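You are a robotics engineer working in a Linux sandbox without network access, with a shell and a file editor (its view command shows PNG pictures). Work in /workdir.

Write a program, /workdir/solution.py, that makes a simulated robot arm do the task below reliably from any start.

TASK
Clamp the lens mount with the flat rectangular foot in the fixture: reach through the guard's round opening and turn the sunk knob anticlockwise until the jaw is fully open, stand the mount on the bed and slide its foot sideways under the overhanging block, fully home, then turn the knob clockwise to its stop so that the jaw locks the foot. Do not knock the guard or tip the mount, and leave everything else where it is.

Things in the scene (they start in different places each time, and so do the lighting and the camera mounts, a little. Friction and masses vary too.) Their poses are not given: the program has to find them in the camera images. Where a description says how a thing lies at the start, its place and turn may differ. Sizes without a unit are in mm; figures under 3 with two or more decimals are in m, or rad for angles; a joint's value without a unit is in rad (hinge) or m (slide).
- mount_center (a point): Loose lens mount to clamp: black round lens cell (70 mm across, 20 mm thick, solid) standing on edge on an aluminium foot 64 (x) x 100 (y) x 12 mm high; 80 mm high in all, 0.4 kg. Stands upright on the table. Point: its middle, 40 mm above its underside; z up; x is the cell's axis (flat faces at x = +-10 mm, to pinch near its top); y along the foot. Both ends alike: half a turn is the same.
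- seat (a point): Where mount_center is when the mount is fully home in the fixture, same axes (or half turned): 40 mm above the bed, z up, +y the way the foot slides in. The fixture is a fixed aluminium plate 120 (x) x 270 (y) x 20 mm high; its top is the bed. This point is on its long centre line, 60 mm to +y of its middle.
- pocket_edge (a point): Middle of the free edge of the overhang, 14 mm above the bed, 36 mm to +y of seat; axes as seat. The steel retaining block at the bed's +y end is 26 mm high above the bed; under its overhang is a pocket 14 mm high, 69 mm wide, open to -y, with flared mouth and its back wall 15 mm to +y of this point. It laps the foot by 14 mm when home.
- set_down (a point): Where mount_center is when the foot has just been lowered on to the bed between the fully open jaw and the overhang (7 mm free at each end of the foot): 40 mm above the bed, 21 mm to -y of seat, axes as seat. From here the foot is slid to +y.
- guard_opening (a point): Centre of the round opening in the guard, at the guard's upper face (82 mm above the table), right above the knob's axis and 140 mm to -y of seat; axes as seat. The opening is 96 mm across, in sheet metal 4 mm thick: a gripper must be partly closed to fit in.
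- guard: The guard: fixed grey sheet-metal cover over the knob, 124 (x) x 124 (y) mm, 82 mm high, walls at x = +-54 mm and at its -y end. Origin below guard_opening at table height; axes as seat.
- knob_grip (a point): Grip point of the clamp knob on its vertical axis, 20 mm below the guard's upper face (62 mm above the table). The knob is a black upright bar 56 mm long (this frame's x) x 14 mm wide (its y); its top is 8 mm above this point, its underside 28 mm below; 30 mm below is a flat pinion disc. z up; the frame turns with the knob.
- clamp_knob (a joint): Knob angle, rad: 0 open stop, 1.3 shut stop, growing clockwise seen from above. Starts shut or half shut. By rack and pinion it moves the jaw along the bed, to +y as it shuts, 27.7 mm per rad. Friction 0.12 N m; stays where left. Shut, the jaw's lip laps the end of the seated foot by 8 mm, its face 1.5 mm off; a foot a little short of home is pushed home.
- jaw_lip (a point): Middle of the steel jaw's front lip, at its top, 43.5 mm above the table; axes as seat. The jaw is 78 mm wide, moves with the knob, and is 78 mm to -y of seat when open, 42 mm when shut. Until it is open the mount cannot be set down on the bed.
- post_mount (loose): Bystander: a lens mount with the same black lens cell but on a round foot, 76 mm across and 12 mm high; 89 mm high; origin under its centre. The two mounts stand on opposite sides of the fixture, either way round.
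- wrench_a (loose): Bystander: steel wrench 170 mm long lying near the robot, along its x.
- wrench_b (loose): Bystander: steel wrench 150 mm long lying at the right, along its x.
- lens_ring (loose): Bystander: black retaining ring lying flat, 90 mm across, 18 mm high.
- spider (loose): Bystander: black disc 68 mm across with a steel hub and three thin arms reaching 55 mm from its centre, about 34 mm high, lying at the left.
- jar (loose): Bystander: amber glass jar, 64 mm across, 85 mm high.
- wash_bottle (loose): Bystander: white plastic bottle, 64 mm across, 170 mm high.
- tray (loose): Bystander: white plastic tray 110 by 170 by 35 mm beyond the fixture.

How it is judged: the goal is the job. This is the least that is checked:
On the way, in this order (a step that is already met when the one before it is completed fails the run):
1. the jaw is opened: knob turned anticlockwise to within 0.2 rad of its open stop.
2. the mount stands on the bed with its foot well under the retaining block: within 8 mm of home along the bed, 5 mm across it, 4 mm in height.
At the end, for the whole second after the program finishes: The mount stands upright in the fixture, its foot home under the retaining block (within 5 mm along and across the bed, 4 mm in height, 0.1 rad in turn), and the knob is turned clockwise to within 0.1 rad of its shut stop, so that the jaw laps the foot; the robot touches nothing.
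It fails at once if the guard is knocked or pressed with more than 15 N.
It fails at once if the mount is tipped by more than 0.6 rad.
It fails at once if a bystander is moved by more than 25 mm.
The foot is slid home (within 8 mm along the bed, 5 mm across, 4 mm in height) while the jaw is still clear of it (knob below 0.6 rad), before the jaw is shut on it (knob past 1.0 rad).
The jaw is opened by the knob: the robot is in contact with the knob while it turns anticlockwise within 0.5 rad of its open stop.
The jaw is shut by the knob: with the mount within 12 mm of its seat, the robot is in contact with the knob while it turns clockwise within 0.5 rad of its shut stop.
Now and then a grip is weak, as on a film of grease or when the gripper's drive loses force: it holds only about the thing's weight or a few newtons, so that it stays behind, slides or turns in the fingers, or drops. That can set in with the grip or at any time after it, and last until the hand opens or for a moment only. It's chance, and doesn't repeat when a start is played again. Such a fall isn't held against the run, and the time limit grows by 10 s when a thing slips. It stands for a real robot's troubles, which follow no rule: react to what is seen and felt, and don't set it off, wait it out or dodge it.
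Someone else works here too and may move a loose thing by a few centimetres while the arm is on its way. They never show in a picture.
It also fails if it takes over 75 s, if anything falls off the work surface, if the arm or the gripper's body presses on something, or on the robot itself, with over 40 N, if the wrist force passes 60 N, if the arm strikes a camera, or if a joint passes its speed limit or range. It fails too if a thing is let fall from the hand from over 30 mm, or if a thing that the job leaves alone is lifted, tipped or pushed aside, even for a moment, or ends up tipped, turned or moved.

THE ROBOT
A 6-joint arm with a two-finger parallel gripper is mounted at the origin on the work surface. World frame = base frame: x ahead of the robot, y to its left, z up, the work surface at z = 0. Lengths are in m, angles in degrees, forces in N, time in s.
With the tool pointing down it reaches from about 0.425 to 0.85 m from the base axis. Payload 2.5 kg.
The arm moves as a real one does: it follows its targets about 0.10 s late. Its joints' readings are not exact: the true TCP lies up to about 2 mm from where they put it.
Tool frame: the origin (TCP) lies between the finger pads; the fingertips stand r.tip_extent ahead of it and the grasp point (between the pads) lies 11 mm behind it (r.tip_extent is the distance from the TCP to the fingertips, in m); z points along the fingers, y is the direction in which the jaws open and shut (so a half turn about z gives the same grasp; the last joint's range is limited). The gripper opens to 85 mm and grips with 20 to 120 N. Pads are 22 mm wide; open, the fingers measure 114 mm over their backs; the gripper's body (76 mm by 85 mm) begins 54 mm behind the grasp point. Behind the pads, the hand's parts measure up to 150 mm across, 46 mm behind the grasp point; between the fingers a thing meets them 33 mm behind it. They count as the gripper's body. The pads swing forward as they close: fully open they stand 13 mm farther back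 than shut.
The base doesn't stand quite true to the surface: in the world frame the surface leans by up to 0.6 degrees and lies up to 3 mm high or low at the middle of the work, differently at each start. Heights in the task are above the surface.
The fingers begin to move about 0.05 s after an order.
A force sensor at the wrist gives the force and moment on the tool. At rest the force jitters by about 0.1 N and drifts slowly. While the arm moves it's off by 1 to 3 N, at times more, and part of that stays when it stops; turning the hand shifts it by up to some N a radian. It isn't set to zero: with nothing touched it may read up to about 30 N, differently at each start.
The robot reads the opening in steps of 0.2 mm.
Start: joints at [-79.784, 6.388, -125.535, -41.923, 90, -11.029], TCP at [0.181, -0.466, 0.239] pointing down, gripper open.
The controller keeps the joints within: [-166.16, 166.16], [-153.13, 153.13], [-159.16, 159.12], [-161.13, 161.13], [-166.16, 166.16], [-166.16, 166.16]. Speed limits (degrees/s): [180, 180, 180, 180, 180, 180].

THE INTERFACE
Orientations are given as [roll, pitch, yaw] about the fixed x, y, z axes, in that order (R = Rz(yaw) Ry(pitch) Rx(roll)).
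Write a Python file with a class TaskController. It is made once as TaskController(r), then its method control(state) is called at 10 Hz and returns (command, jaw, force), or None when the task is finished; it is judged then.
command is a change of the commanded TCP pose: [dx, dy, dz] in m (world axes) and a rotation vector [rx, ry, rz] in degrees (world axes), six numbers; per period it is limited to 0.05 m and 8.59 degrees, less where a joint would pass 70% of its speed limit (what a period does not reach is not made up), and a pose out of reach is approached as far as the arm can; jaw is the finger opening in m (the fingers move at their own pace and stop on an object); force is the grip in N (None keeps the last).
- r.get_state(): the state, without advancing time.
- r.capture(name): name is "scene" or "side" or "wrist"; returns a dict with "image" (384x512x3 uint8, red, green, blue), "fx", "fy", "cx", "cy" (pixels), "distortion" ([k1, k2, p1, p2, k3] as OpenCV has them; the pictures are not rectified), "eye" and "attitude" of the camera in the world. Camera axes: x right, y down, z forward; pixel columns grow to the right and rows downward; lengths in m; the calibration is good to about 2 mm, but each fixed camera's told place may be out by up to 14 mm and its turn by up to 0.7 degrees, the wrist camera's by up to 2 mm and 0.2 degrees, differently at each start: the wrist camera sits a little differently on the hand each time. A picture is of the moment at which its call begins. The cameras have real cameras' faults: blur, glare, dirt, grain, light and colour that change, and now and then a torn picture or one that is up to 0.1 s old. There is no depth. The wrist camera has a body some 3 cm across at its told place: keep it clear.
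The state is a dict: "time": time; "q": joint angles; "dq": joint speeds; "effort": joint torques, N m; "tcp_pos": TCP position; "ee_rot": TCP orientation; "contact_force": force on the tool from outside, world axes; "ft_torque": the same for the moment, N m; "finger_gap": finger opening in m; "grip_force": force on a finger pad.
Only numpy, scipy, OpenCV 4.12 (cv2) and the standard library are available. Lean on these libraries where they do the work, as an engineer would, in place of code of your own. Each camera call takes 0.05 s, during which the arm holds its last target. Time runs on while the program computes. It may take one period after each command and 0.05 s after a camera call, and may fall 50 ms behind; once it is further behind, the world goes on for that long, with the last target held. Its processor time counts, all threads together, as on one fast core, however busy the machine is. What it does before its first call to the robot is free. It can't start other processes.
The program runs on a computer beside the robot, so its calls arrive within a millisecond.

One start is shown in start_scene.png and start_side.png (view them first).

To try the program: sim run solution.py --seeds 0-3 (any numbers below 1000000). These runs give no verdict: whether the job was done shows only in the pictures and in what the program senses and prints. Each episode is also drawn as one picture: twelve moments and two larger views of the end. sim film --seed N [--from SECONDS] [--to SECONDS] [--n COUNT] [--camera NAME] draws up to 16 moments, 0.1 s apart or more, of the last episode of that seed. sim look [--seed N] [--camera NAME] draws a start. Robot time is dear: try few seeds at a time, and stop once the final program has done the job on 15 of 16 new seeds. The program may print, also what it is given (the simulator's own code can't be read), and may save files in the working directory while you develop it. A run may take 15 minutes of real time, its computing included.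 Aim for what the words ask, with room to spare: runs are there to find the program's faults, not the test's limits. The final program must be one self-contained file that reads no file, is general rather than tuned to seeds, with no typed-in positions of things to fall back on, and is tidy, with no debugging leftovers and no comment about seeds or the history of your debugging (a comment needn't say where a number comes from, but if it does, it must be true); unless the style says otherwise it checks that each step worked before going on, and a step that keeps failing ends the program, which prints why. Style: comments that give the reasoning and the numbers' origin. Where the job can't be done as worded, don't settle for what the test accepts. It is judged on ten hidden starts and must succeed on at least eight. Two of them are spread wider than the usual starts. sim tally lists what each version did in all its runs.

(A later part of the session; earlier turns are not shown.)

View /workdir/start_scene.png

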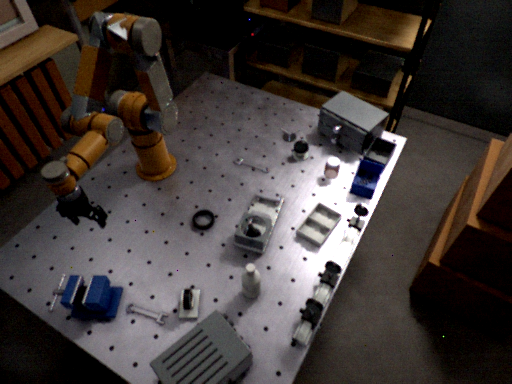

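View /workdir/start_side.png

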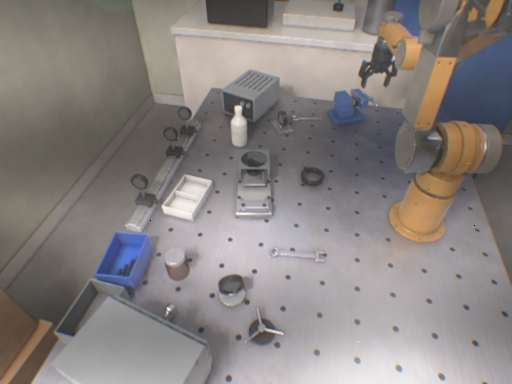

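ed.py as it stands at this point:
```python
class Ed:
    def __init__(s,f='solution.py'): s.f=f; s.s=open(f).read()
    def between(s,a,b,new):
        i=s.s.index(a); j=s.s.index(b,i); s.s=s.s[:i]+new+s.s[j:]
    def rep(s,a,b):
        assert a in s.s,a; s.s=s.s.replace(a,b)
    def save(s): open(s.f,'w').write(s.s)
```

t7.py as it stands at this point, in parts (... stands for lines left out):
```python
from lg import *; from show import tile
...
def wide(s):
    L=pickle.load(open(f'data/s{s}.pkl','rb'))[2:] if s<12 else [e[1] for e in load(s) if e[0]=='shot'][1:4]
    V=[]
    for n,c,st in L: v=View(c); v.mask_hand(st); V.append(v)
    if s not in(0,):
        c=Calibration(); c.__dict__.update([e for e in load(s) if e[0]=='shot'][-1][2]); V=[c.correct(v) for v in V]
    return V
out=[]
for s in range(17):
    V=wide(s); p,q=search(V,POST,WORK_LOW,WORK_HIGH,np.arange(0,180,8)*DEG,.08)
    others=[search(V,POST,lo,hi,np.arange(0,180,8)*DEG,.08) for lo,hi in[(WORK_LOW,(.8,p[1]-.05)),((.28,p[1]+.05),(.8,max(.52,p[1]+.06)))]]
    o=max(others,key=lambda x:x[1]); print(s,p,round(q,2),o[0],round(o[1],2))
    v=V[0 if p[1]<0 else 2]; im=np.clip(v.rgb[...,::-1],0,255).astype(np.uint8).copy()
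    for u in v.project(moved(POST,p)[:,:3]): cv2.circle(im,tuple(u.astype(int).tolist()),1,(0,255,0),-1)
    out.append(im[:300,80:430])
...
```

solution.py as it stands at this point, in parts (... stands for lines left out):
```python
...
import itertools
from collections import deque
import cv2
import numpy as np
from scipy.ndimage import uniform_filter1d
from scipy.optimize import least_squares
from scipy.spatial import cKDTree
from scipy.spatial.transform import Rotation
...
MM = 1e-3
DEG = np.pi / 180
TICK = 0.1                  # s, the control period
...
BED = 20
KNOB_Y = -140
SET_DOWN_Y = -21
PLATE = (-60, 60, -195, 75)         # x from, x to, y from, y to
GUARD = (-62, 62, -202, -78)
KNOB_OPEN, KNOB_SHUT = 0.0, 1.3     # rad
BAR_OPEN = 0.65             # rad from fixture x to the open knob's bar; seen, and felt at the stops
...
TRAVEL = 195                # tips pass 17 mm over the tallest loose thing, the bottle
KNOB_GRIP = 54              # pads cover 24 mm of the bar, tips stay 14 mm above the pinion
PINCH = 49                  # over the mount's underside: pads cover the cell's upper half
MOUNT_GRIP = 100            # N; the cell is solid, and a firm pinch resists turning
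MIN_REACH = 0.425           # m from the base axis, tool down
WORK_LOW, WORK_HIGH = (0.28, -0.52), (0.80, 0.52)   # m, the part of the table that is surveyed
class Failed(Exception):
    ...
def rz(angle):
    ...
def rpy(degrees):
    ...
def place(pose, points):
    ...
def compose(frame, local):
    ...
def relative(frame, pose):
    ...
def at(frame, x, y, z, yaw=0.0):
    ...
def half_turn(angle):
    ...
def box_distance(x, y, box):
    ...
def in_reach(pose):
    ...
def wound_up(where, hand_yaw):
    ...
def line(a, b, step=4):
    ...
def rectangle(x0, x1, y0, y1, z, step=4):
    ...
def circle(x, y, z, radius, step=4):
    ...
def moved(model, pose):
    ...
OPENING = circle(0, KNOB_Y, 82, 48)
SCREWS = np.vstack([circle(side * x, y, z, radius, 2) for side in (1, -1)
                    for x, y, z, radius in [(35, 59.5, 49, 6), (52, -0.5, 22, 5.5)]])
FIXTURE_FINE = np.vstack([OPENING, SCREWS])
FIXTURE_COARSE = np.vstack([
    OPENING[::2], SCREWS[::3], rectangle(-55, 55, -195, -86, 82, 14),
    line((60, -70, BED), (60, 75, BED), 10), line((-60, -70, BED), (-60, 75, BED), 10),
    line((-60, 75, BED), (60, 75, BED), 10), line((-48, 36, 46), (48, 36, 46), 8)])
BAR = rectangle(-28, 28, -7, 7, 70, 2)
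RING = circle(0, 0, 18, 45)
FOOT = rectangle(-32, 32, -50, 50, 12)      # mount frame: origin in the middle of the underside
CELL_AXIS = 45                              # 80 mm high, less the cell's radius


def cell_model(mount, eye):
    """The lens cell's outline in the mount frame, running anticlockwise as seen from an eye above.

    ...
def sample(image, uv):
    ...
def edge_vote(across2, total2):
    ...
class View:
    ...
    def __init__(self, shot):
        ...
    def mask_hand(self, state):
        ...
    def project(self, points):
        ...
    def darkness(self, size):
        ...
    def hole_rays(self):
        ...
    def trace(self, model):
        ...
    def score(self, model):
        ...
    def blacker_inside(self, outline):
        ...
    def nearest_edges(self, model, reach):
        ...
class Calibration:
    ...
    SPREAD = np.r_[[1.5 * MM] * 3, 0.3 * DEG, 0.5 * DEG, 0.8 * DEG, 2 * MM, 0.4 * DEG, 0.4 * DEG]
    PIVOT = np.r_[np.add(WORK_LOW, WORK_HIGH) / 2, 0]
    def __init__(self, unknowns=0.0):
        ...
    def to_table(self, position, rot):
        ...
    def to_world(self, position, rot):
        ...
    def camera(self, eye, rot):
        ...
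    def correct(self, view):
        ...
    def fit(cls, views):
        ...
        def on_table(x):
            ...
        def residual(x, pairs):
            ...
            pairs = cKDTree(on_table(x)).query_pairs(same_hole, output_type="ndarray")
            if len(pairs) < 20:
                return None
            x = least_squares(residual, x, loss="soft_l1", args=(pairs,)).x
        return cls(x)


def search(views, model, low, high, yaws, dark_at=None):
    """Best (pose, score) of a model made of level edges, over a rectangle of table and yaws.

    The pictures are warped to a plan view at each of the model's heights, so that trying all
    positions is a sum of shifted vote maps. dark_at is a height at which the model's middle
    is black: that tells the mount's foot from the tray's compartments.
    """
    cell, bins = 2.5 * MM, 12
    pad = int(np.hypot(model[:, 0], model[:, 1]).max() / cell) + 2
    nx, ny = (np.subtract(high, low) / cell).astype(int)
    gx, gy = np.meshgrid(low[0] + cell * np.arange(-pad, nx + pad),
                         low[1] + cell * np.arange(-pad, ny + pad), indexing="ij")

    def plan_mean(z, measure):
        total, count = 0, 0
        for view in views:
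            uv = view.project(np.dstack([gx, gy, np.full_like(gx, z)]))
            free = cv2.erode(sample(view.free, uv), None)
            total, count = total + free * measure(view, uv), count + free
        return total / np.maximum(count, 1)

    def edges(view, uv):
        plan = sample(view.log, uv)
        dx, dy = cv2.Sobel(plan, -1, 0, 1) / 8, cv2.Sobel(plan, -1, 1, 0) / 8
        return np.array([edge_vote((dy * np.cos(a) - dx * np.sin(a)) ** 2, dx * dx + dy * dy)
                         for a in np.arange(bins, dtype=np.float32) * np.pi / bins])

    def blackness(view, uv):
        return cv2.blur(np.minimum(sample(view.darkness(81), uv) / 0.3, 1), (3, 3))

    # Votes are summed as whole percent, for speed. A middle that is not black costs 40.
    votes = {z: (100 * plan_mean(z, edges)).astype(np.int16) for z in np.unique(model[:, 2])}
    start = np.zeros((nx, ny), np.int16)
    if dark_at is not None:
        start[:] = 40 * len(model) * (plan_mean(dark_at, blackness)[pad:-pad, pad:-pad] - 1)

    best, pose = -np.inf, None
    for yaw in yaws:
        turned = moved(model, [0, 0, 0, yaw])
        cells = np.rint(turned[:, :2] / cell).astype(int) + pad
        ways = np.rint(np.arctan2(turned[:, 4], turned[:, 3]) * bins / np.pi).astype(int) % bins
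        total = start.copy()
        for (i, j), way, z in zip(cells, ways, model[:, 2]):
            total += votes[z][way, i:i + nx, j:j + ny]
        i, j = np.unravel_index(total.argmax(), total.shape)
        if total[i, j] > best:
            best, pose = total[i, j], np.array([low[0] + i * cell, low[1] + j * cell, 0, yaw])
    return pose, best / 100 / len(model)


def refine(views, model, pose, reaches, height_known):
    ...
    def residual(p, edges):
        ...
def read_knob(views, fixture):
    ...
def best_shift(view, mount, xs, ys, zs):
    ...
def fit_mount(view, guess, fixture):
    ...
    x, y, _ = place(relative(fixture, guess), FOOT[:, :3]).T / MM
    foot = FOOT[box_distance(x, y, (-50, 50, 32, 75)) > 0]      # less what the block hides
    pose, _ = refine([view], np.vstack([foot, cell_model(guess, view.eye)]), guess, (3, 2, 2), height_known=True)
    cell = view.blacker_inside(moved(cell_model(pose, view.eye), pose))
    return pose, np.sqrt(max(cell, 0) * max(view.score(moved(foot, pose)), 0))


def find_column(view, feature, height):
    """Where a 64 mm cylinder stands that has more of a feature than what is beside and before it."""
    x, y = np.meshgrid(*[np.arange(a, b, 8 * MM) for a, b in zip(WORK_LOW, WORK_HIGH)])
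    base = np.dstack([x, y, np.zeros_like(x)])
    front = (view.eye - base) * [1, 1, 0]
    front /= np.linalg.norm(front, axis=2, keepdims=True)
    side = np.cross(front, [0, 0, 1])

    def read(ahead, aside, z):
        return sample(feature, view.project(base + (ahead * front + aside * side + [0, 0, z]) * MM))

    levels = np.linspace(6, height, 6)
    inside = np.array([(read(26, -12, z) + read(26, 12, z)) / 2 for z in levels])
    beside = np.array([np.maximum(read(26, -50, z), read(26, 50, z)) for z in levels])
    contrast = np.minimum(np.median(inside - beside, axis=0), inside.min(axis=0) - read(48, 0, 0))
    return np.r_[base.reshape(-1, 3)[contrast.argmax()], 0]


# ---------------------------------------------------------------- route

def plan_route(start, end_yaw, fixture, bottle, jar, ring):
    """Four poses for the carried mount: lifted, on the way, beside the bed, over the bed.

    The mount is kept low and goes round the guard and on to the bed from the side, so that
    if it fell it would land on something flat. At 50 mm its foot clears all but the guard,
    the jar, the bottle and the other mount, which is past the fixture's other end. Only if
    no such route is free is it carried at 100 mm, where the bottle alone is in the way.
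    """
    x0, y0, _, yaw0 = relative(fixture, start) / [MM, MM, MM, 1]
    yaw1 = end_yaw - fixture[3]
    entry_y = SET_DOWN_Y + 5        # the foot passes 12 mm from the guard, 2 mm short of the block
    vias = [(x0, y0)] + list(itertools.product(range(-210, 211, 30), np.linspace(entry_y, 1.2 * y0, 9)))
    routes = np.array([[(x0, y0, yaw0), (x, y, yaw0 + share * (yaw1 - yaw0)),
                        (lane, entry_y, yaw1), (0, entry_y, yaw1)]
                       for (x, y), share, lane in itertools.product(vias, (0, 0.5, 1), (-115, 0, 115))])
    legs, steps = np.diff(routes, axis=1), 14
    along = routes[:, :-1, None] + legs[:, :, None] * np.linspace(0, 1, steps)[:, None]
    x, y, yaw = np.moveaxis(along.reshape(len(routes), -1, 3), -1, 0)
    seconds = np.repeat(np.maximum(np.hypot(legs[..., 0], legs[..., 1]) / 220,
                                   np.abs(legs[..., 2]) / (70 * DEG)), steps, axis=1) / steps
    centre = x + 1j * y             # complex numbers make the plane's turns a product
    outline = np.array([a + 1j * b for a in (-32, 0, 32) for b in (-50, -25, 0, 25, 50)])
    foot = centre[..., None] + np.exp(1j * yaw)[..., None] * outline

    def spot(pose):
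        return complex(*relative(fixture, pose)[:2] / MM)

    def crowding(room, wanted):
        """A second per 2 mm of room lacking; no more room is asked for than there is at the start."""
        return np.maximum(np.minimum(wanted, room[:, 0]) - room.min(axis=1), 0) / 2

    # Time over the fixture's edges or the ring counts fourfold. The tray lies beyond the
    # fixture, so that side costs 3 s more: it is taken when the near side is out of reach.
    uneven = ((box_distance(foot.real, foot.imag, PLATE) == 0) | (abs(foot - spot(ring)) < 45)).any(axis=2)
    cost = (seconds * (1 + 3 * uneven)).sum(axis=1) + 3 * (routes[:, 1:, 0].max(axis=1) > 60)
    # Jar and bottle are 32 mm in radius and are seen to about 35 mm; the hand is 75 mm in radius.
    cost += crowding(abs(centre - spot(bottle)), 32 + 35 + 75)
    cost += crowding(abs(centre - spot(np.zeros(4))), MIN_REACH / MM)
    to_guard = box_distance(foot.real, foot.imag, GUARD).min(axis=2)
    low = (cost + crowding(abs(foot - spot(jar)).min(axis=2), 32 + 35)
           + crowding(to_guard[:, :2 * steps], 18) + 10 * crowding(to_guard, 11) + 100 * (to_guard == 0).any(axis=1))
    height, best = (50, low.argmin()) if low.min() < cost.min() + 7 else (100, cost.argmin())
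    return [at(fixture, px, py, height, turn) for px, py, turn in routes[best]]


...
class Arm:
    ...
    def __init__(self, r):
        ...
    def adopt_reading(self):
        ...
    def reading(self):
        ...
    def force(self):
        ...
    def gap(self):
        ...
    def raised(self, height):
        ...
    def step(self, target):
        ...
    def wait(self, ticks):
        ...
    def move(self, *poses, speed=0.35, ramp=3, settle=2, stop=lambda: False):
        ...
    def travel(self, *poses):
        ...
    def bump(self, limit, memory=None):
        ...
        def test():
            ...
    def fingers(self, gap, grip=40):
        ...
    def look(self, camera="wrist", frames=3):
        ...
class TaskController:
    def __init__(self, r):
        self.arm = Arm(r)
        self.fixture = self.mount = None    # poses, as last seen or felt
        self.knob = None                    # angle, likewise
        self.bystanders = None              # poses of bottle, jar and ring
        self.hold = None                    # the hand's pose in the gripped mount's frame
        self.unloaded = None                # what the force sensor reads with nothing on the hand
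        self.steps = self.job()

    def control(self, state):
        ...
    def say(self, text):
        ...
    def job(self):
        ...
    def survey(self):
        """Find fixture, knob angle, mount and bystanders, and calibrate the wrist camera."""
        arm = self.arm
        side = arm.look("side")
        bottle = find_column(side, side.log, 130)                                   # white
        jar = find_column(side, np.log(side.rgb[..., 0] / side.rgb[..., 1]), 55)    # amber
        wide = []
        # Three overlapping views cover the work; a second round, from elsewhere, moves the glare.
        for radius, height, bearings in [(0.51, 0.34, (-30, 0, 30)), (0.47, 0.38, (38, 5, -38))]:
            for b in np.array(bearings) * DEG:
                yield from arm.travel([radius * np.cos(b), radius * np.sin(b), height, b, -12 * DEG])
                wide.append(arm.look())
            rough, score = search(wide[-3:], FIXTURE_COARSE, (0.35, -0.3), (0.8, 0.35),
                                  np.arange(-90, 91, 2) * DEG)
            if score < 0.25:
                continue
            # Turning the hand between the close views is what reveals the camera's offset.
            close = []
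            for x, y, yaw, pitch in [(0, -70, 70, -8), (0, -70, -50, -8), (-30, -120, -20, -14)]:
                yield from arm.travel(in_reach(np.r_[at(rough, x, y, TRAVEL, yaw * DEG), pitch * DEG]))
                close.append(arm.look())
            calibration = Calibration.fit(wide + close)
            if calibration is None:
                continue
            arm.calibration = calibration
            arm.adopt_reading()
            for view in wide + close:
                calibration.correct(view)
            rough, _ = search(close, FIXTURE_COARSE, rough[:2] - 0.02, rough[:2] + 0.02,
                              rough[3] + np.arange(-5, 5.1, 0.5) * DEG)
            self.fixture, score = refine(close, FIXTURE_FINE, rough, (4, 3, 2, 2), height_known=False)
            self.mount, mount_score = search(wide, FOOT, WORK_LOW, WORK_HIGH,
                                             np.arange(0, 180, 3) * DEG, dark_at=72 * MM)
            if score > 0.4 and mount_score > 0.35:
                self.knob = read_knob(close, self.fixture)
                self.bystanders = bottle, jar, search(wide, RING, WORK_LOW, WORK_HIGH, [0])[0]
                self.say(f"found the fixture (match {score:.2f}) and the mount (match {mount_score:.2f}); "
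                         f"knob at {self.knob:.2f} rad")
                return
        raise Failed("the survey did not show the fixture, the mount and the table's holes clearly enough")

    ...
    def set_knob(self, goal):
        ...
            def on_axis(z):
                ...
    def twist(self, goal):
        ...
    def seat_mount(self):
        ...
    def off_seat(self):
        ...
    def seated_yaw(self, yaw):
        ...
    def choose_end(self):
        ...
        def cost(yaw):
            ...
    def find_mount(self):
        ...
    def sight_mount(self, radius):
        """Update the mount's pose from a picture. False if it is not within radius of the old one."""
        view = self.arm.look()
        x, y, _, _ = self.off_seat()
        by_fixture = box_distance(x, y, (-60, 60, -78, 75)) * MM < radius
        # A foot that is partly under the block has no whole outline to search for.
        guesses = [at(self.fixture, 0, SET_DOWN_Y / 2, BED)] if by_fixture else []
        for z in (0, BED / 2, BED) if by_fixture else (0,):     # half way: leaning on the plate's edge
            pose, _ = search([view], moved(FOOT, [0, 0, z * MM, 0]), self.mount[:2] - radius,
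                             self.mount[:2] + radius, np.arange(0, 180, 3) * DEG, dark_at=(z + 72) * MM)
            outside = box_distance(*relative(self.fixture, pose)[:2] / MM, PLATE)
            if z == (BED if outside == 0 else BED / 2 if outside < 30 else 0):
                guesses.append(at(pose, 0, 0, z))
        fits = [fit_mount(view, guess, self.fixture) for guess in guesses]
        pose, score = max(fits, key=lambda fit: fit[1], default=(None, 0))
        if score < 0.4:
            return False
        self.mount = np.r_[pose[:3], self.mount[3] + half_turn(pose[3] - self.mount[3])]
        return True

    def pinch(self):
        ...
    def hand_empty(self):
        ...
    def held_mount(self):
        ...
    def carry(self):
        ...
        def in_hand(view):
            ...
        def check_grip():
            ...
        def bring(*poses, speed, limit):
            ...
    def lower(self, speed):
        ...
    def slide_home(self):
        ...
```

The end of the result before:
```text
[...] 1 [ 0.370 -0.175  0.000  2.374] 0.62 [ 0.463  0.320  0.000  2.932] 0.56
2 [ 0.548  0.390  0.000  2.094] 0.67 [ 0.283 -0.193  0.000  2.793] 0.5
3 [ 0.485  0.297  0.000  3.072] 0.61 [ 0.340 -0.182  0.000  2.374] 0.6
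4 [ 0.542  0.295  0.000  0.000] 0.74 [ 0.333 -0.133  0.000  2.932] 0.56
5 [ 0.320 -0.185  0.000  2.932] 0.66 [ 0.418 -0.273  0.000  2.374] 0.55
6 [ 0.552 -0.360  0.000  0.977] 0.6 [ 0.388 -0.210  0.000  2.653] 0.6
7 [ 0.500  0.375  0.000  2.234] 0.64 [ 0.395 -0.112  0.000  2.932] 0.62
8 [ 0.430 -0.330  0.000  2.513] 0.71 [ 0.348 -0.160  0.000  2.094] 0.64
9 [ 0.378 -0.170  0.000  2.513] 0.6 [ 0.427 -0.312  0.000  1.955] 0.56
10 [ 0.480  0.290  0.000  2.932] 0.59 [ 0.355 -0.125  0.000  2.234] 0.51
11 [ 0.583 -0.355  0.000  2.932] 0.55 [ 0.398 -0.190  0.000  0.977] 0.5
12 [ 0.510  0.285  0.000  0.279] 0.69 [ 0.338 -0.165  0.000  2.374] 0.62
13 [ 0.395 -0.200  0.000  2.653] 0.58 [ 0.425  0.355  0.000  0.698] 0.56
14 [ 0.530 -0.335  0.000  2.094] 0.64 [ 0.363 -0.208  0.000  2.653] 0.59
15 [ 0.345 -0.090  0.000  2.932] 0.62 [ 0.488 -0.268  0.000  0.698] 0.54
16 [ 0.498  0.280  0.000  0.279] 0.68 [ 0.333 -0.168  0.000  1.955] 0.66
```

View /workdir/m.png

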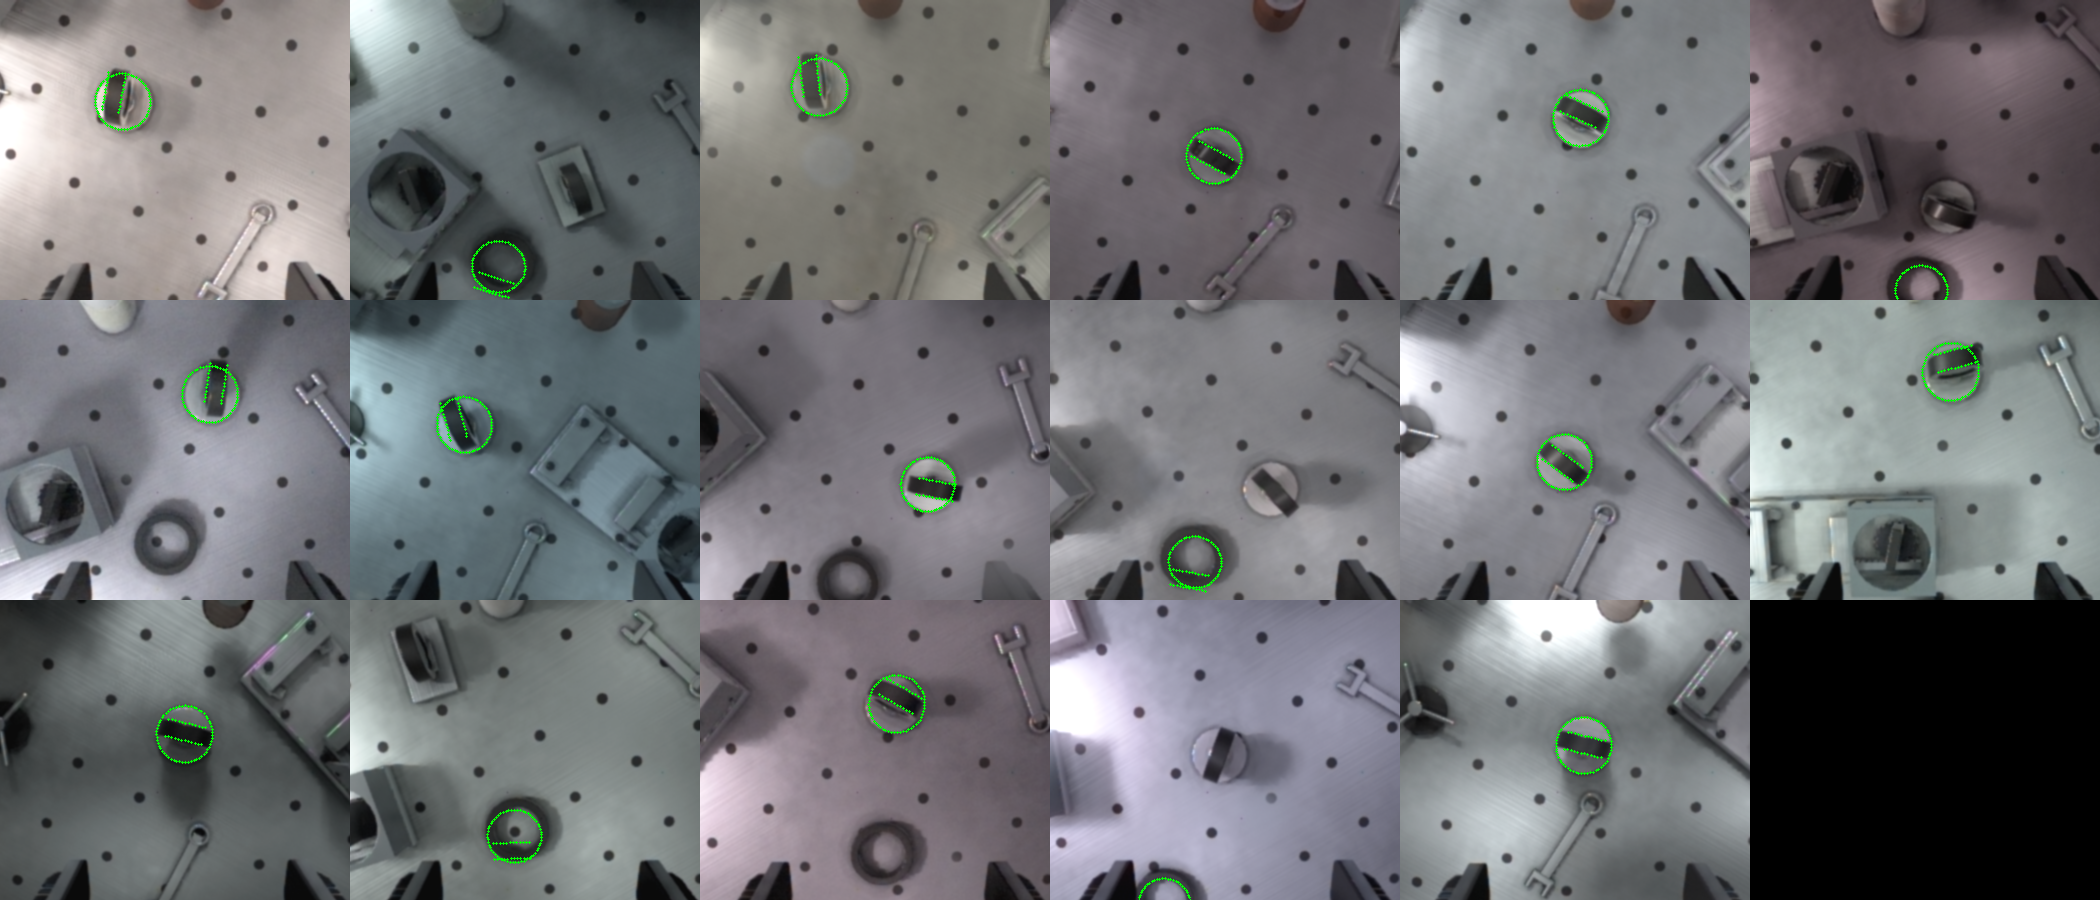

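```bash
cd /workdir; python3 - <<'E'
from ed import Ed
e=Ed()
e.rep("yaws, dark_at=None):","yaws, dark_at=()):")
e.rep("""dark_at is a height at which the model's middle
    is black: that tells the mount's foot from the tray's compartments.""","""dark_at lists heights (mm) at which the model's
    middle is black: that tells the mounts from the tray's compartments and the hollow ring.""")
e.between("    if dark_at is not None:","    best, pose = -np.inf","""    if dark_at:
        black = np.min([plan_mean(z * MM, blackness) for z in dark_at], axis=0)
        start[:] = 40 * len(model) * (black[pad:-pad, pad:-pad] - 1)

""")
e.rep("dark_at=72 * MM","dark_at=[72]"); e.rep("dark_at=(z + 72) * MM","dark_at=[z + 72]")
e.rep("RING = circle(0, 0, 18, 45)\n","""RING = np.vstack([circle(0, 0, 18, 45), circle(0, 0, 18, 29)])      # its bore estimated from pictures
POST_MOUNT = np.vstack([circle(0, 0, 12, 38)] + [line((x, -24, 82), (x, 24, 82), 3) for x in (-10, 10)])
""")
e.rep("""                self.bystanders = bottle, jar, search(wide, RING, WORK_LOW, WORK_HIGH, [0])[0]
""","""                post, _ = search(wide, POST_MOUNT, WORK_LOW, WORK_HIGH, np.arange(0, 180, 8) * DEG, dark_at=[40, 80])
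                ring, _ = search(wide, RING, WORK_LOW, WORK_HIGH, [0])
                self.bystanders = bottle, jar, post, ring
""")
e.rep("poses of bottle, jar and ring","poses of bottle, jar, post mount and ring")
e.rep("fixture, bottle, jar, ring):","fixture, bottle, jar, post, ring):")
e.between("    the jar, the bottle and the other mount","    \"\"\"\n    x0","""    the jar, the bottle and the post mount. Only if no such route is free is it carried at
    105 mm, where the bottle alone is in the way.
""")
e.between("    low = (cost","    return [at(fixture, px","""    low = cost + crowding(abs(foot - spot(jar)).min(axis=2), 32 + 35)
    low += crowding(abs(foot - spot(post)).min(axis=2), 38 + 25)
    # Ample room is wished for on the way round the guard; 11 mm is a must everywhere.
    low += crowding(to_guard[:, :2 * steps], 18) + 10 * crowding(to_guard, 11) + 100 * (to_guard == 0).any(axis=1)
    height, best = (50, low.argmin()) if low.min() < cost.min() + 7 else (105, cost.argmin())
""")
e.save()
t=Ed('t7.py'); t.between("POST=","def wide","POST=POST_MOUNT\n"); t.rep(",.08)",",[40,80])"); t.rep("round(o[1],2))","round(o[1],2),'ring',search(V,RING,WORK_LOW,WORK_HIGH,[0]))"); t.save()
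E
python3 t7.py
```

```text
0 [ 0.532  0.377  0.000  1.815] 0.64 [ 0.315 -0.163  0.000  2.234] 0.54 ring (array([ 0.328, -0.170,  0.000,  0.000]), np.float64(0.6702608695652174))
1 [ 0.370 -0.175  0.000  2.094] 0.61 [ 0.463  0.320  0.000  2.932] 0.42 ring (array([ 0.373, -0.188,  0.000,  0.000]), np.float64(0.7174782608695652))
2 [ 0.548  0.390  0.000  2.094] 0.68 [ 0.390 -0.282  0.000  2.094] 0.4 ring (array([ 0.280, -0.185,  0.000,  0.000]), np.float64(0.5998260869565217))
3 [ 0.485  0.297  0.000  3.072] 0.63 [ 0.340 -0.182  0.000  2.374] 0.58 ring (array([ 0.348, -0.190,  0.000,  0.000]), np.float64(0.7761739130434783))
4 [ 0.542  0.295  0.000  0.000] 0.75 [ 0.333 -0.133  0.000  2.932] 0.55 ring (array([ 0.343, -0.138,  0.000,  0.000]), np.float64(0.6949565217391305))
5 [ 0.328 -0.172  0.000  2.513] 0.57 [ 0.427  0.220  0.000  0.419] 0.46 ring (array([ 0.330, -0.185,  0.000,  0.000]), np.float64(0.7882608695652175))
6 [ 0.552 -0.360  0.000  0.977] 0.62 [ 0.385 -0.217  0.000  2.793] 0.57 ring (array([ 0.395, -0.218,  0.000,  0.000]), np.float64(0.829304347826087))
7 [ 0.500  0.375  0.000  2.374] 0.66 [ 0.393 -0.112  0.000  2.932] 0.54 ring (array([ 0.403, -0.120,  0.000,  0.000]), np.float64(0.7))
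8 [ 0.430 -0.330  0.000  2.513] 0.71 [ 0.348 -0.160  0.000  2.234] 0.63 ring (array([ 0.355, -0.168,  0.000,  0.000]), np.float64(0.818))
9 [ 0.383 -0.163  0.000  2.374] 0.59 [ 0.432 -0.310  0.000  1.955] 0.58 ring (array([ 0.390, -0.175,  0.000,  0.000]), np.float64(0.7571304347826087))
10 [ 0.480  0.292  0.000  2.932] 0.6 [ 0.345 -0.128  0.000  2.932] 0.46 ring (array([ 0.355, -0.130,  0.000,  0.000]), np.float64(0.7024347826086956))
11 [ 0.583 -0.355  0.000  2.932] 0.58 [ 0.400 -0.190  0.000  0.977] 0.49 ring (array([ 0.283, -0.177,  0.000,  0.000]), np.float64(0.42443478260869566))
12 [ 0.510  0.282  0.000  0.140] 0.71 [ 0.338 -0.165  0.000  1.955] 0.58 ring (array([ 0.335, -0.172,  0.000,  0.000]), np.float64(0.7210434782608696))
13 [ 0.425  0.355  0.000  0.698] 0.58 [ 0.398 -0.198  0.000  2.094] 0.55 ring (array([ 0.405, -0.213,  0.000,  0.000]), np.float64(0.788))
14 [ 0.530 -0.335  0.000  2.094] 0.65 [ 0.358 -0.203  0.000  2.094] 0.55 ring (array([ 0.363, -0.218,  0.000,  0.000]), np.float64(0.7620869565217392))
15 [ 0.345 -0.088  0.000  2.932] 0.54 [ 0.488 -0.268  0.000  0.559] 0.53 ring (array([ 0.355, -0.095,  0.000,  0.000]), np.float64(0.7016521739130435))
16 [ 0.498  0.280  0.000  0.279] 0.69 [ 0.333 -0.165  0.000  2.374] 0.55 ring (array([ 0.333, -0.180,  0.000,  0.000]), np.float64(0.844086956521739))
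```

```bash
cd /workdir; python3 - <<'E'
from ed import Ed
e=Ed()
e.rep("yaws, dark_at=()):","yaws, dark_at=None, taken=()):")
e.rep("""dark_at lists heights (mm) at which the model's
    middle is black: that tells the mounts from the tray's compartments and the hollow ring.""","""dark_at is a height (mm) at which the model's
    middle is black: that tells the mount's foot from the tray's compartments. taken lists the
    poses of look-alikes that have been found already.""")
e.between("    if dark_at:","    best, pose = -np.inf","""    if dark_at is not None:
        start[:] = 40 * len(model) * (plan_mean(dark_at * MM, blackness)[pad:-pad, pad:-pad] - 1)
    for other in taken:
        start[np.hypot(gx - other[0], gy - other[1])[pad:-pad, pad:-pad] < 0.06] = -100 * len(model)

""")
e.rep("dark_at=[72]","dark_at=72"); e.rep("dark_at=[z + 72]","dark_at=z + 72")
e.between("                post, _ = search","                self.bystanders =","""                ring, _ = search(wide, RING, WORK_LOW, WORK_HIGH, [0])
                post, _ = search(wide, POST_MOUNT, WORK_LOW, WORK_HIGH, np.arange(0, 180, 8) * DEG, dark_at=80,
                                 taken=[ring, self.mount, at(self.fixture, 0, KNOB_Y, 0)])
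""")
e.save()
t=Ed('t7.py'); t.rep(",[40,80])",",80,T)"); t.rep("V=wide(s);","V=wide(s); T=[search(V,RING,WORK_LOW,WORK_HIGH,[0])[0],search(V,FOOT,WORK_LOW,WORK_HIGH,np.arange(0,180,3)*DEG,72)[0]];"); t.rep(",'ring',search(V,RING,WORK_LOW,WORK_HIGH,[0]))",")"); t.save()
E
python3 t7.py; python3 -m pyflakes solution.py; awk 'length>120' solution.py; sed -n '/^class TaskController/,$p' solution.py
```

```text
0 [ 0.532  0.377  0.000  1.815] 0.64 [ 0.468 -0.208  0.000  0.977] 0.38
1 [ 0.463  0.320  0.000  2.932] 0.58 [ 0.393  0.497  0.000  3.072] 0.52
2 [ 0.548  0.390  0.000  2.094] 0.68 [ 0.750  0.098  0.000  1.955] 0.36
3 [ 0.485  0.297  0.000  3.072] 0.63 [ 0.430 -0.490  0.000  1.536] 0.38
4 [ 0.542  0.295  0.000  0.000] 0.75 [ 0.703  0.032  0.000  0.000] 0.35
5 [ 0.418 -0.273  0.000  2.374] 0.53 [ 0.400  0.490  0.000  2.653] 0.45
6 [ 0.552 -0.360  0.000  0.977] 0.62 [ 0.513 -0.112  0.000  0.698] 0.38
7 [ 0.500  0.375  0.000  2.374] 0.66 [ 0.473  0.032  0.000  0.977] 0.36
8 [ 0.430 -0.330  0.000  2.513] 0.71 [ 0.390  0.492  0.000  0.977] 0.49
9 [ 0.432 -0.310  0.000  1.955] 0.58 [ 0.413  0.257  0.000  0.140] 0.36
10 [ 0.480  0.292  0.000  2.932] 0.6 [ 0.688  0.052  0.000  0.279] 0.4
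11 [ 0.583 -0.355  0.000  2.932] 0.58 [ 0.400 -0.190  0.000  0.977] 0.49
12 [ 0.510  0.282  0.000  0.140] 0.71 [ 0.400  0.505  0.000  0.140] 0.55
13 [ 0.425  0.355  0.000  0.698] 0.58 [ 0.708  0.052  0.000  0.000] 0.33
14 [ 0.530 -0.335  0.000  2.094] 0.65 [ 0.398  0.495  0.000  2.653] 0.38
15 [ 0.488 -0.268  0.000  0.559] 0.53 [ 0.330 -0.513  0.000  0.419] 0.32
16 [ 0.498  0.280  0.000  0.279] 0.69 [ 0.435  0.493  0.000  1.815] 0.4
class TaskController:
    def __init__(self, r):
        self.arm = Arm(r)
        self.fixture = self.mount = None    # poses, as last seen or felt
        self.knob = None                    # angle, likewise
        self.bystanders = None              # poses of bottle, jar, post mount and ring
        self.hold = None                    # the hand's pose in the gripped mount's frame
        self.unloaded = None                # what the force sensor reads with nothing on the hand
        self.steps = self.job()

    def control(self, state):
        self.arm.state = state
        try:
            return next(self.steps, None)
        except Failed as why:
            self.say(f"STOPPED: {why}")
            return None

    def say(self, text):
        print(f"{self.arm.state['time']:5.1f} s  {text}")

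    def job(self):
        yield from self.survey()
        yield from self.set_knob(KNOB_OPEN)
        yield from self.seat_mount()
        yield from self.set_knob(KNOB_SHUT)
        self.say("done: the mount is home and the jaw is shut")

    # ------------------------------------------------------------ survey

    def survey(self):
        """Find fixture, knob angle, mount and bystanders, and calibrate the wrist camera."""
        arm = self.arm
        side = arm.look("side")
        bottle = find_column(side, side.log, 130)                                   # white
        jar = find_column(side, np.log(side.rgb[..., 0] / side.rgb[..., 1]), 55)    # amber
        wide = []
        # Three overlapping views cover the work; a second round, from elsewhere, moves the glare.
        for radius, height, bearings in [(0.51, 0.34, (-30, 0, 30)), (0.47, 0.38, (38, 5, -38))]:
            for b in np.array(bearings) * DEG:
                yield from arm.travel([radius * np.cos(b), radius * np.sin(b), height, b, -12 * DEG])
                wide.append(arm.look())
            rough, score = search(wide[-3:], FIXTURE_COARSE, (0.35, -0.3), (0.8, 0.35),
                                  np.arange(-90, 91, 2) * DEG)
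            if score < 0.25:
                continue
            # Turning the hand between the close views is what reveals the camera's offset.
            close = []
            for x, y, yaw, pitch in [(0, -70, 70, -8), (0, -70, -50, -8), (-30, -120, -20, -14)]:
                yield from arm.travel(in_reach(np.r_[at(rough, x, y, TRAVEL, yaw * DEG), pitch * DEG]))
                close.append(arm.look())
            calibration = Calibration.fit(wide + close)
            if calibration is None:
                continue
            arm.calibration = calibration
            arm.adopt_reading()
            for view in wide + close:
                calibration.correct(view)
            rough, _ = search(close, FIXTURE_COARSE, rough[:2] - 0.02, rough[:2] + 0.02,
                              rough[3] + np.arange(-5, 5.1, 0.5) * DEG)
            self.fixture, score = refine(close, FIXTURE_FINE, rough, (4, 3, 2, 2), height_known=False)
            self.mount, mount_score = search(wide, FOOT, WORK_LOW, WORK_HIGH,
                                             np.arange(0, 180, 3) * DEG, dark_at=72)
            if score > 0.4 and mount_score > 0.35:
                self.knob = read_knob(close, self.fixture)
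                ring, _ = search(wide, RING, WORK_LOW, WORK_HIGH, [0])
                post, _ = search(wide, POST_MOUNT, WORK_LOW, WORK_HIGH, np.arange(0, 180, 8) * DEG, dark_at=80,
                                 taken=[ring, self.mount, at(self.fixture, 0, KNOB_Y, 0)])
                self.bystanders = bottle, jar, post, ring
                self.say(f"found the fixture (match {score:.2f}) and the mount (match {mount_score:.2f}); "
                         f"knob at {self.knob:.2f} rad")
                return
        raise Failed("the survey did not show the fixture, the mount and the table's holes clearly enough")

    # ------------------------------------------------------------ knob

    def set_knob(self, goal):
        """Turn the knob to a stop; done when the stop was felt and the picture agrees."""
        arm = self.arm
        for _ in range(4):
            def on_axis(z):
                return at(self.fixture, 0, KNOB_Y, z, BAR_OPEN - self.knob)

            # Open 36 mm, the fingers pass 11 mm from the bar and are 65 mm over their backs.
            # They have closed that far before the tips come within 15 mm of the guard.
            arm.jaw = 36 * MM
            yield from arm.travel(on_axis(135), on_axis(105))
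            felt = False
            if (yield from arm.move(on_axis(KNOB_GRIP), speed=0.045, stop=arm.bump(6))):
                felt = yield from self.twist(goal)
                yield from arm.fingers(32)
            yield from arm.move(arm.raised(125), speed=0.15, settle=0)
            arm.jaw = 85 * MM
            yield from arm.travel(in_reach(at(arm.raised(165), -45, 0, 0)))     # camera over the knob
            self.knob = read_knob([arm.look()], self.fixture)
            self.say(f"knob seen at {self.knob:.2f} rad; its stop was {'' if felt else 'not '}felt")
            if felt and abs(self.knob - goal) < 0.1:
                self.knob = goal
                return
        raise Failed(f"the knob does not reach its {'open' if goal == KNOB_OPEN else 'shut'} stop")

    def twist(self, goal):
        """Grip the bar and turn until it resists. True if it did so where the stop should be."""
        arm = self.arm
        way = 1 if goal == KNOB_OPEN else -1
        stop = self.fixture[3] + BAR_OPEN - goal
        force = arm.force
        yield from arm.fingers(0)
        rate, recent = 0, deque(maxlen=5)
        while arm.gap > 10 * MM and (left := way * (stop - arm.target[3])) > -7 * DEG:
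            # 50 degrees/s, but 8 for the last few degrees, so that the stop is met gently.
            rate = min(rate + 2 * DEG, 5 * DEG, max(0.4 * (left - 2 * DEG), 0.8 * DEG))
            # Give way to side forces: the hand's axis is a millimetre or so off the knob's.
            give = np.clip(0.03 * (arm.force - force)[:2], -0.4, 0.4) * MM
            yield from arm.step(arm.target + np.r_[give, 0, way * rate, 0])
            # Turning freely was measured as 0.2 N m, on a reading that drifts by up to 0.7 N m
            # per rad of turn. The stop is a quick rise well beyond both.
            recent.append(way * np.array([-arm.state["ft_torque"][2], arm.reading()[3]]))
            rise, turned = recent[-1] - recent[0]
            if rise > 0.45 + 1.0 * abs(turned):
                square = arm.gap < 15 * MM      # else the 14 mm bar has levered the fingers apart
                arrived = abs(stop - arm.reading()[3]) < 5 * DEG
                yield from arm.step(np.r_[arm.target[:3], arm.reading()[3]])
                return square and arrived
        return False

    # ------------------------------------------------------------ mount

    def seat_mount(self):
        """Look where the mount is, do what remains from there, and repeat until it is seen home."""
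        arm = self.arm
        yield from self.find_mount()
        for _ in range(6):
            if (yield from self.pinch()):
                x, y, z, turn = self.off_seat()
                in_line = abs(x) < 10 and -35 < y < 5 and abs(z) < 4 and abs(turn) < 10 * DEG
                if in_line or (yield from self.carry()):
                    yield from self.slide_home()
            yield from arm.fingers(50)
            yield from arm.move(arm.raised(130), speed=0.15, settle=0)
            yield from self.find_mount()
            x, y, z, turn = self.off_seat()
            self.say(f"mount seen {x:.1f}, {y:.1f}, {z:.0f} mm and {turn / DEG:.1f} degrees from its seat")
            if abs(x) < 3.5 and -2.5 < y < 4 and abs(z) < 4 and abs(turn) < 4 * DEG:
                return
        raise Failed("the mount could not be brought home")

    def off_seat(self):
        x, y, z, turn = relative(self.fixture, self.mount)
        return x / MM, y / MM, z / MM - BED, half_turn(turn)

    def seated_yaw(self, yaw):
        """The nearer of the mount's two yaws in the fixture that the last joint can reach."""
        return min(self.fixture[3] - np.array([0, np.pi]),
                   key=lambda seated: abs(seated - yaw) + 100 * wound_up(self.fixture, seated + np.pi / 2))

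    def choose_end(self):
        """Name the mount's ends so that the hand, at +90 degrees with its camera to +y, has it easy."""
        def cost(yaw):
            hand = yaw + np.pi / 2
            camera = at(np.r_[self.mount[:3], yaw], 0, 85, 0)   # told: 85 mm from the tool's axis
            by_bottle = np.linalg.norm((camera - self.bystanders[0])[:2]) < 0.09
            return (abs(hand - self.arm.target[3]) + 2 * abs(self.seated_yaw(yaw) - yaw)
                    + 20 * by_bottle + 100 * wound_up(self.mount, hand))

        self.mount[3] = min(half_turn(self.mount[3]) + np.pi * np.arange(-2, 2), key=cost)

    def find_mount(self):
        """Look down on the mount, the camera over its foot so that only the foot's top face shows."""
        arm = self.arm
        arm.jaw = 85 * MM
        self.choose_end()
        nearby = np.linalg.norm((arm.target - np.r_[self.mount, 0])[:2]) < 0.05 and self.mount[2] > 10 * MM
        for height, radius in [(135 if nearby else TRAVEL, 0.07), (260, 0.14)]:
            viewpoint = in_reach(at(self.mount, 0, -55, height, np.pi / 2))
            yield from arm.travel(arm.raised(height), viewpoint)
            if self.sight_mount(radius):
                return
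        raise Failed("the mount is not to be seen standing upright near where it last was")

    def sight_mount(self, radius):
        """Update the mount's pose from a picture. False if it is not within radius of the old one."""
        view = self.arm.look()
        x, y, _, _ = self.off_seat()
        by_fixture = box_distance(x, y, (-60, 60, -78, 75)) * MM < radius
        # A foot that is partly under the block has no whole outline to search for.
        guesses = [at(self.fixture, 0, SET_DOWN_Y / 2, BED)] if by_fixture else []
        for z in (0, BED / 2, BED) if by_fixture else (0,):     # half way: leaning on the plate's edge
            pose, _ = search([view], moved(FOOT, [0, 0, z * MM, 0]), self.mount[:2] - radius,
                             self.mount[:2] + radius, np.arange(0, 180, 3) * DEG, dark_at=z + 72)
            outside = box_distance(*relative(self.fixture, pose)[:2] / MM, PLATE)
            if z == (BED if outside == 0 else BED / 2 if outside < 30 else 0):
                guesses.append(at(pose, 0, 0, z))
        fits = [fit_mount(view, guess, self.fixture) for guess in guesses]
        pose, score = max(fits, key=lambda fit: fit[1], default=(None, 0))
        if score < 0.4:
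            return False
        self.mount = np.r_[pose[:3], self.mount[3] + half_turn(pose[3] - self.mount[3])]
        return True

    def pinch(self):
        """Grip the cell's flat faces. False on a miss."""
        arm = self.arm
        # Someone may move the mount meanwhile, so look again with the tips just above it.
        # This slanting view is only a check: it can be 3 mm out where the one from above is not.
        for _ in range(3):
            self.choose_end()
            aimed = self.mount
            above = at(aimed, 0, 0, 104, np.pi / 2)
            yield from arm.travel(np.r_[above[:2], max(above[2], arm.target[2] - 20 * MM), above[3]], above)
            if (self.sight_mount(0.06) and np.linalg.norm((self.mount - aimed)[:2]) < 5 * MM
                    and abs(self.mount[3] - aimed[3]) < 4 * DEG):
                self.mount = aimed
                break
            self.say("the mount is not where it was seen; looking again")
            yield from self.find_mount()
        else:
            return False
        arm.jaw = 50 * MM           # 15 mm free each side, and narrow enough beside the guard
        if not (yield from arm.move(at(self.mount, 0, 0, PINCH, np.pi / 2), speed=0.055, stop=arm.bump(6))):
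            self.say("the fingers met something on the way down")
            return False
        self.unloaded = arm.force
        yield from arm.fingers(0, MOUNT_GRIP)
        self.hold = relative(self.mount, arm.reading())
        if abs(arm.gap - 20 * MM) > 3 * MM:
            self.say("the fingers did not close on the cell's flats")
            return False
        return True

    def hand_empty(self):
        return self.arm.gap < 15 * MM       # the cell is 20 mm thick

    def held_mount(self):
        """Where the mount is if it has not slipped."""
        return compose(self.arm.reading(), relative(self.hold, np.zeros(4)))

    def carry(self):
        """Bring the mount to the set-down point. True if it stands there, still truly held."""
        arm = self.arm
        # Closing has centred the mount in the fingers. The camera rides on the hand, so
        # for as long as nothing slips the mount stays where it is in this picture.
        gripped = arm.look()
        centred, score = fit_mount(gripped, self.mount, self.fixture)
        across, _, _, turn = relative(self.mount, centred)
        credible = score > 0.35 and abs(across) < 5 * MM and abs(turn) < 4 * DEG
        stood = compose(self.mount, [across, 0, 0, turn]) if credible else self.mount
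        self.hold = relative(stood, arm.reading())

        def in_hand(view):
            view.eye, view.rot, view.free = gripped.eye, gripped.rot, gripped.free
            return best_shift(view, stood, [0], range(-10, 11), range(-34, 7))

        unslipped, slip = in_hand(gripped), np.zeros(3)

        def check_grip():
            for frames in (1, 3):   # what looks like a slip is confirmed with a better picture
                seen = in_hand(arm.look(frames=frames)) - unslipped
                # The background can throw this measure by 3 mm along and 6 mm down. Smaller slips
                # do no harm: there are 7 mm free at the foot's ends and 16 over the pocket's flare.
                slipped = np.abs(seen - slip) > [0, 4, 9]
                if not slipped.any():
                    return
            slip[slipped] = seen[slipped]
            self.say(f"the mount has slipped {slip[1]:.0f} mm along and {-slip[2]:.0f} mm down")

        def bring(*poses, speed, limit):
            """Take the mount through poses, allowing for its slip; stop if it is lost or meets anything."""
            knocked = arm.bump(limit, memory=5)
            return (yield from arm.move(*[compose(at(pose, *-slip), self.hold) for pose in poses], speed=speed,
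                                        settle=0, stop=lambda: knocked() or self.hand_empty()))

        yaw = self.seated_yaw(stood[3])
        set_down = at(self.fixture, 0, SET_DOWN_Y, BED, yaw - self.fixture[3])
        lifted, via, beside, over = plan_route(stood, yaw, self.fixture, *self.bystanders)
        # 13 N allows for 4 N of weight, its acceleration, and the sensor's error in motion.
        arrived = yield from bring(lifted, via, beside, speed=0.22, limit=13)
        if arrived:
            check_grip()
            arrived = yield from bring(beside, over, speed=0.2, limit=13)
            if not arrived and not self.hand_empty():
                # It hangs low and has caught the fixture, whose edge is no place to put it down.
                yield from bring(at(self.held_mount(), 0, 0, 35), speed=0.1, limit=40)
                arrived = yield from bring(at(over, 0, 0, 35), speed=0.1, limit=13)
        if arrived:
            check_grip()
            # The foot is centred between jaw and block before it sinks past the block's top.
            yield from bring(at(set_down, 0, 0, 27), at(set_down, 0, 0, 5), speed=0.05, limit=7)
        landed = yield from self.lower(0.008 if arrived else 0.02)
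        self.mount = self.held_mount()
        x, y, z, _ = self.off_seat()
        self.mount[2] = BED * MM if box_distance(x, y, PLATE) == 0 else 0
        if self.hand_empty():
            self.say("the mount has slipped out of the fingers")
            return False
        if not landed:
            raise Failed("the mount found nothing to stand on")
        if not arrived:
            self.say("the mount met something on the way and was put down")
        elif z > 3:
            self.say(f"the mount touched down {z:.0f} mm early; gripping afresh")
        return arrived and z <= 3 and not slip[1]

    def lower(self, speed):
        """Go down until most of the mount's 4 N of weight is taken off the hand."""
        arm = self.arm
        yield from arm.wait(3)
        if self.hand_empty():
            return False
        hanging = arm.force
        self.unloaded = hanging + [0, 0, 4]
        lowest = np.r_[arm.target[:2], (PINCH - 6) * MM, arm.target[3]]
        return not (yield from arm.move(lowest, speed=speed, ramp=1,
                                        stop=lambda: self.hand_empty() or arm.force[2] - hanging[2] > 2.5))

    def slide_home(self):
        """Line the foot up with the pocket, then slide it along the bed until the back wall stops it."""
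        arm = self.arm
        turn = self.seated_yaw(self.mount[3]) - self.fixture[3]
        _, y, z = relative(self.fixture, self.held_mount())[:3] / MM
        x = 0
        yield from arm.move(compose(at(self.fixture, x, y, z, turn), self.hold), speed=0.02, ramp=1, settle=1,
                            stop=arm.bump(12))
        # The wall is 1 mm past home and the arm gives about 1 mm per 4 N, hence the aim of 4 mm.
        while y < 4 and not self.hand_empty():
            across, along, up = (arm.force - self.unloaded) @ rz(self.fixture[3])
            if along < -8:          # sliding friction is about 2 N
                break
            y += 1.8 if y < -4 else 0.8
            x += np.clip(0.05 * (across - np.clip(across, -2, 2)), -0.4, 0.4)   # follow the flare
            z += np.clip(0.04 * up, -0.15, 0.3)                                 # the bed bears the weight
            yield from arm.step(compose(at(self.fixture, x, y, z, turn), self.hold))
        yield from arm.step(arm.reading())
        self.mount = at(self.fixture, 0, min(y, 0), BED, turn)
```

```bash
cd /workdir; python3 - <<'E'
from ed import Ed
e=Ed()
e.between("                ring, _ = search(wide, RING","                self.say(f\"found","""                ring, _ = search(wide, RING, WORK_LOW, WORK_HIGH, [0])
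                posts = find_posts(wide, [ring, self.mount, at(self.fixture, 0, KNOB_Y, 0)])
                self.bystanders = bottle, jar, posts, ring
""")
e.rep("poses of bottle, jar, post mount and ring","poses of bottle, jar, likely post mounts and ring")
e.rep('''def find_column(''','''def find_posts(views, taken):
    """Poses that may be the post mount. The spider matches nearly as well, so a close second is kept."""
    yaws = np.arange(0, 180, 8) * DEG
    first, best = search(views, POST_MOUNT, WORK_LOW, WORK_HIGH, yaws, dark_at=80, taken=taken)
    second, score = search(views, POST_MOUNT, WORK_LOW, WORK_HIGH, yaws, dark_at=80, taken=taken + [first])
    return [first, second] if score > 0.8 * best else [first]


def find_column(''')
e.rep("bottle, jar, post, ring):","bottle, jar, posts, ring):")
e.rep("    low += crowding(abs(foot - spot(post)).min(axis=2), 38 + 25)","    low += sum(crowding(abs(foot - spot(post)).min(axis=2), 38 + 25) for post in posts)")
e.rep("if felt and abs(self.knob - goal) < 0.1:","if felt and abs(self.knob - goal) < 0.15:   # the picture is the coarser of the two checks")
e.rep("""        for _ in range(4):
            def on_axis(z):
                return at(self.fixture, 0, KNOB_Y, z, BAR_OPEN - self.knob)

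""","""        for _ in range(4):
            bar = at(self.fixture, 0, KNOB_Y, 0, BAR_OPEN - self.knob)
""")
e.rep("on_axis(135), on_axis(105)","at(bar, 0, 0, 135), at(bar, 0, 0, 105)"); e.rep("on_axis(KNOB_GRIP)","at(bar, 0, 0, KNOB_GRIP)")
e.rep("            if score < 0.25:\n","            if score < 0.25:        # true matches score about 0.5 here, and 0.55 to 0.85 below\n")
e.save()
E
python3 -m pyflakes solution.py; md5sum solution.py; sim run solution.py --seeds 100-107 | grep -v printed | tee f1.txt
```

```text
8a38920aece7620b0fb3b0545ef9e686  solution.py
seed 100: ran (41.08 s, 1.12 s of it while the program computed)
  peaks (forces smoothed over 0.04 s; joint_speed as a share of its limit): {'wrist_N': 11.13, 'joint_speed': 0.47}
     10.6 s  found the fixture (match 0.77) and the mount (match 0.76); knob at 1.06 rad
     18.1 s  knob seen at 0.00 rad; its stop was felt
     32.0 s  mount seen -0.4, 0.7, -0 mm and -0.3 degrees from its seat
     39.6 s  knob seen at 1.30 rad; its stop was felt
     39.6 s  done: the mount is home and the jaw is shut
seed 101: ran (41.92 s, 0.97 s of it while the program computed)
  peaks (forces smoothed over 0.04 s; joint_speed as a share of its limit): {'wrist_N': 14.11, 'joint_speed': 0.5}
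     10.6 s  found the fixture (match 0.79) and the mount (match 0.82); knob at 0.75 rad
     18.3 s  knob seen at 0.01 rad; its stop was felt
     32.8 s  mount seen 0.5, 1.7, -0 mm and -0.0 degrees from its seat
     40.5 s  knob seen at 1.30 rad; its stop was felt
     40.5 s  done: the mount is home and the jaw is shut
seed 102: ran (48.63 s, 1.32 s of it while the program computed)
  peaks (forces smoothed over 0.04 s; joint_speed as a share of its limit): {'wrist_N': 12.54, 'joint_speed': 0.48}; upsets: ['mount was moved 26 mm at 18.8 s']
     10.2 s  found the fixture (match 0.67) and the mount (match 0.73); knob at 1.02 rad
     17.7 s  knob seen at 0.01 rad; its stop was felt
     24.6 s  the mount has slipped out of the fingers
     26.5 s  mount seen 93.8, -484.1, -20 mm and -53.6 degrees from its seat
     39.5 s  mount seen 1.4, 0.9, -0 mm and 0.3 degrees from its seat
     47.2 s  knob seen at 1.27 rad; its stop was felt
     47.2 s  done: the mount is home and the jaw is shut
seed 103: ran (41.78 s, 1.13 s of it while the program computed)
  peaks (forces smoothed over 0.04 s; joint_speed as a share of its limit): {'wrist_N': 12.73, 'joint_speed': 0.5}; upsets: ['mount was moved 18 mm at 20.1 s']
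     11.0 s  found the fixture (match 0.64) and the mount (match 0.67); knob at 1.28 rad
     18.8 s  knob seen at 0.00 rad; its stop was felt
     32.7 s  mount seen -2.0, 1.1, -0 mm and -1.9 degrees from its seat
     40.3 s  knob seen at 1.30 rad; its stop was felt
     40.3 s  done: the mount is home and the jaw is shut
seed 104: ran (41.1 s, 1.15 s of it while the program computed)
  peaks (forces smoothed over 0.04 s; joint_speed as a share of its limit): {'wrist_N': 10.84, 'joint_speed': 0.53}
     10.7 s  found the fixture (match 0.71) and the mount (match 0.77); knob at 1.15 rad
     18.3 s  knob seen at 0.00 rad; its stop was felt
     32.0 s  mount seen -0.4, 0.9, -0 mm and 0.4 degrees from its seat
     39.6 s  knob seen at 1.28 rad; its stop was felt
     39.6 s  done: the mount is home and the jaw is shut
seed 105: ran (46.18 s, 1.02 s of it while the program computed)
  peaks (forces smoothed over 0.04 s; joint_speed as a share of its limit): {'wrist_N': 13.1, 'joint_speed': 0.52}; upsets: ['mount was moved 29 mm at 20.4 s']
     11.2 s  found the fixture (match 0.69) and the mount (match 0.75); knob at 0.87 rad
     18.4 s  knob seen at 0.00 rad; its stop was felt
     36.1 s  mount seen 0.8, 1.5, -0 mm and -0.3 degrees from its seat
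     44.7 s  knob seen at 1.29 rad; its stop was felt
     44.7 s  done: the mount is home and the jaw is shut
seed 106: ran (42.75 s, 1.1 s of it while the program computed)
  peaks (forces smoothed over 0.04 s; joint_speed as a share of its limit): {'wrist_N': 14.12, 'joint_speed': 0.51}
     11.4 s  found the fixture (match 0.81) and the mount (match 0.61); knob at 0.79 rad
     18.7 s  knob seen at 0.00 rad; its stop was felt
     32.7 s  mount seen 0.5, 1.1, -0 mm and -0.7 degrees from its seat
     41.3 s  knob seen at 1.30 rad; its stop was felt
     41.3 s  done: the mount is home and the jaw is shut
seed 107: ran (43.25 s, 1.0 s of it while the program computed)
  peaks (forces smoothed over 0.04 s; joint_speed as a share of its limit): {'wrist_N': 12.19, 'joint_speed': 0.52}
     10.6 s  found the fixture (match 0.73) and the mount (match 0.69); knob at 0.75 rad
     18.6 s  knob seen at 0.02 rad; its stop was felt
     33.2 s  mount seen 0.7, 0.1, 1 mm and -0.5 degrees from its seat
     41.8 s  knob seen at 1.28 rad; its stop was felt
     41.8 s  done: the mount is home and the jaw is shut
seed 100 drawn, picture: /workdir/pics/film_48_100.png
seed 101 drawn, picture: /workdir/pics/film_48_101.png
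seed 102 drawn, picture: /workdir/pics/film_48_102.png
seed 103 drawn, picture: /workdir/pics/film_48_103.png
seed 104 drawn, picture: /workdir/pics/film_48_104.png
seed 105 drawn, picture: /workdir/pics/film_48_105.png
seed 106 drawn, picture: /workdir/pics/film_48_106.png
seed 107 drawn, picture: /workdir/pics/film_48_107.png
8 run
```

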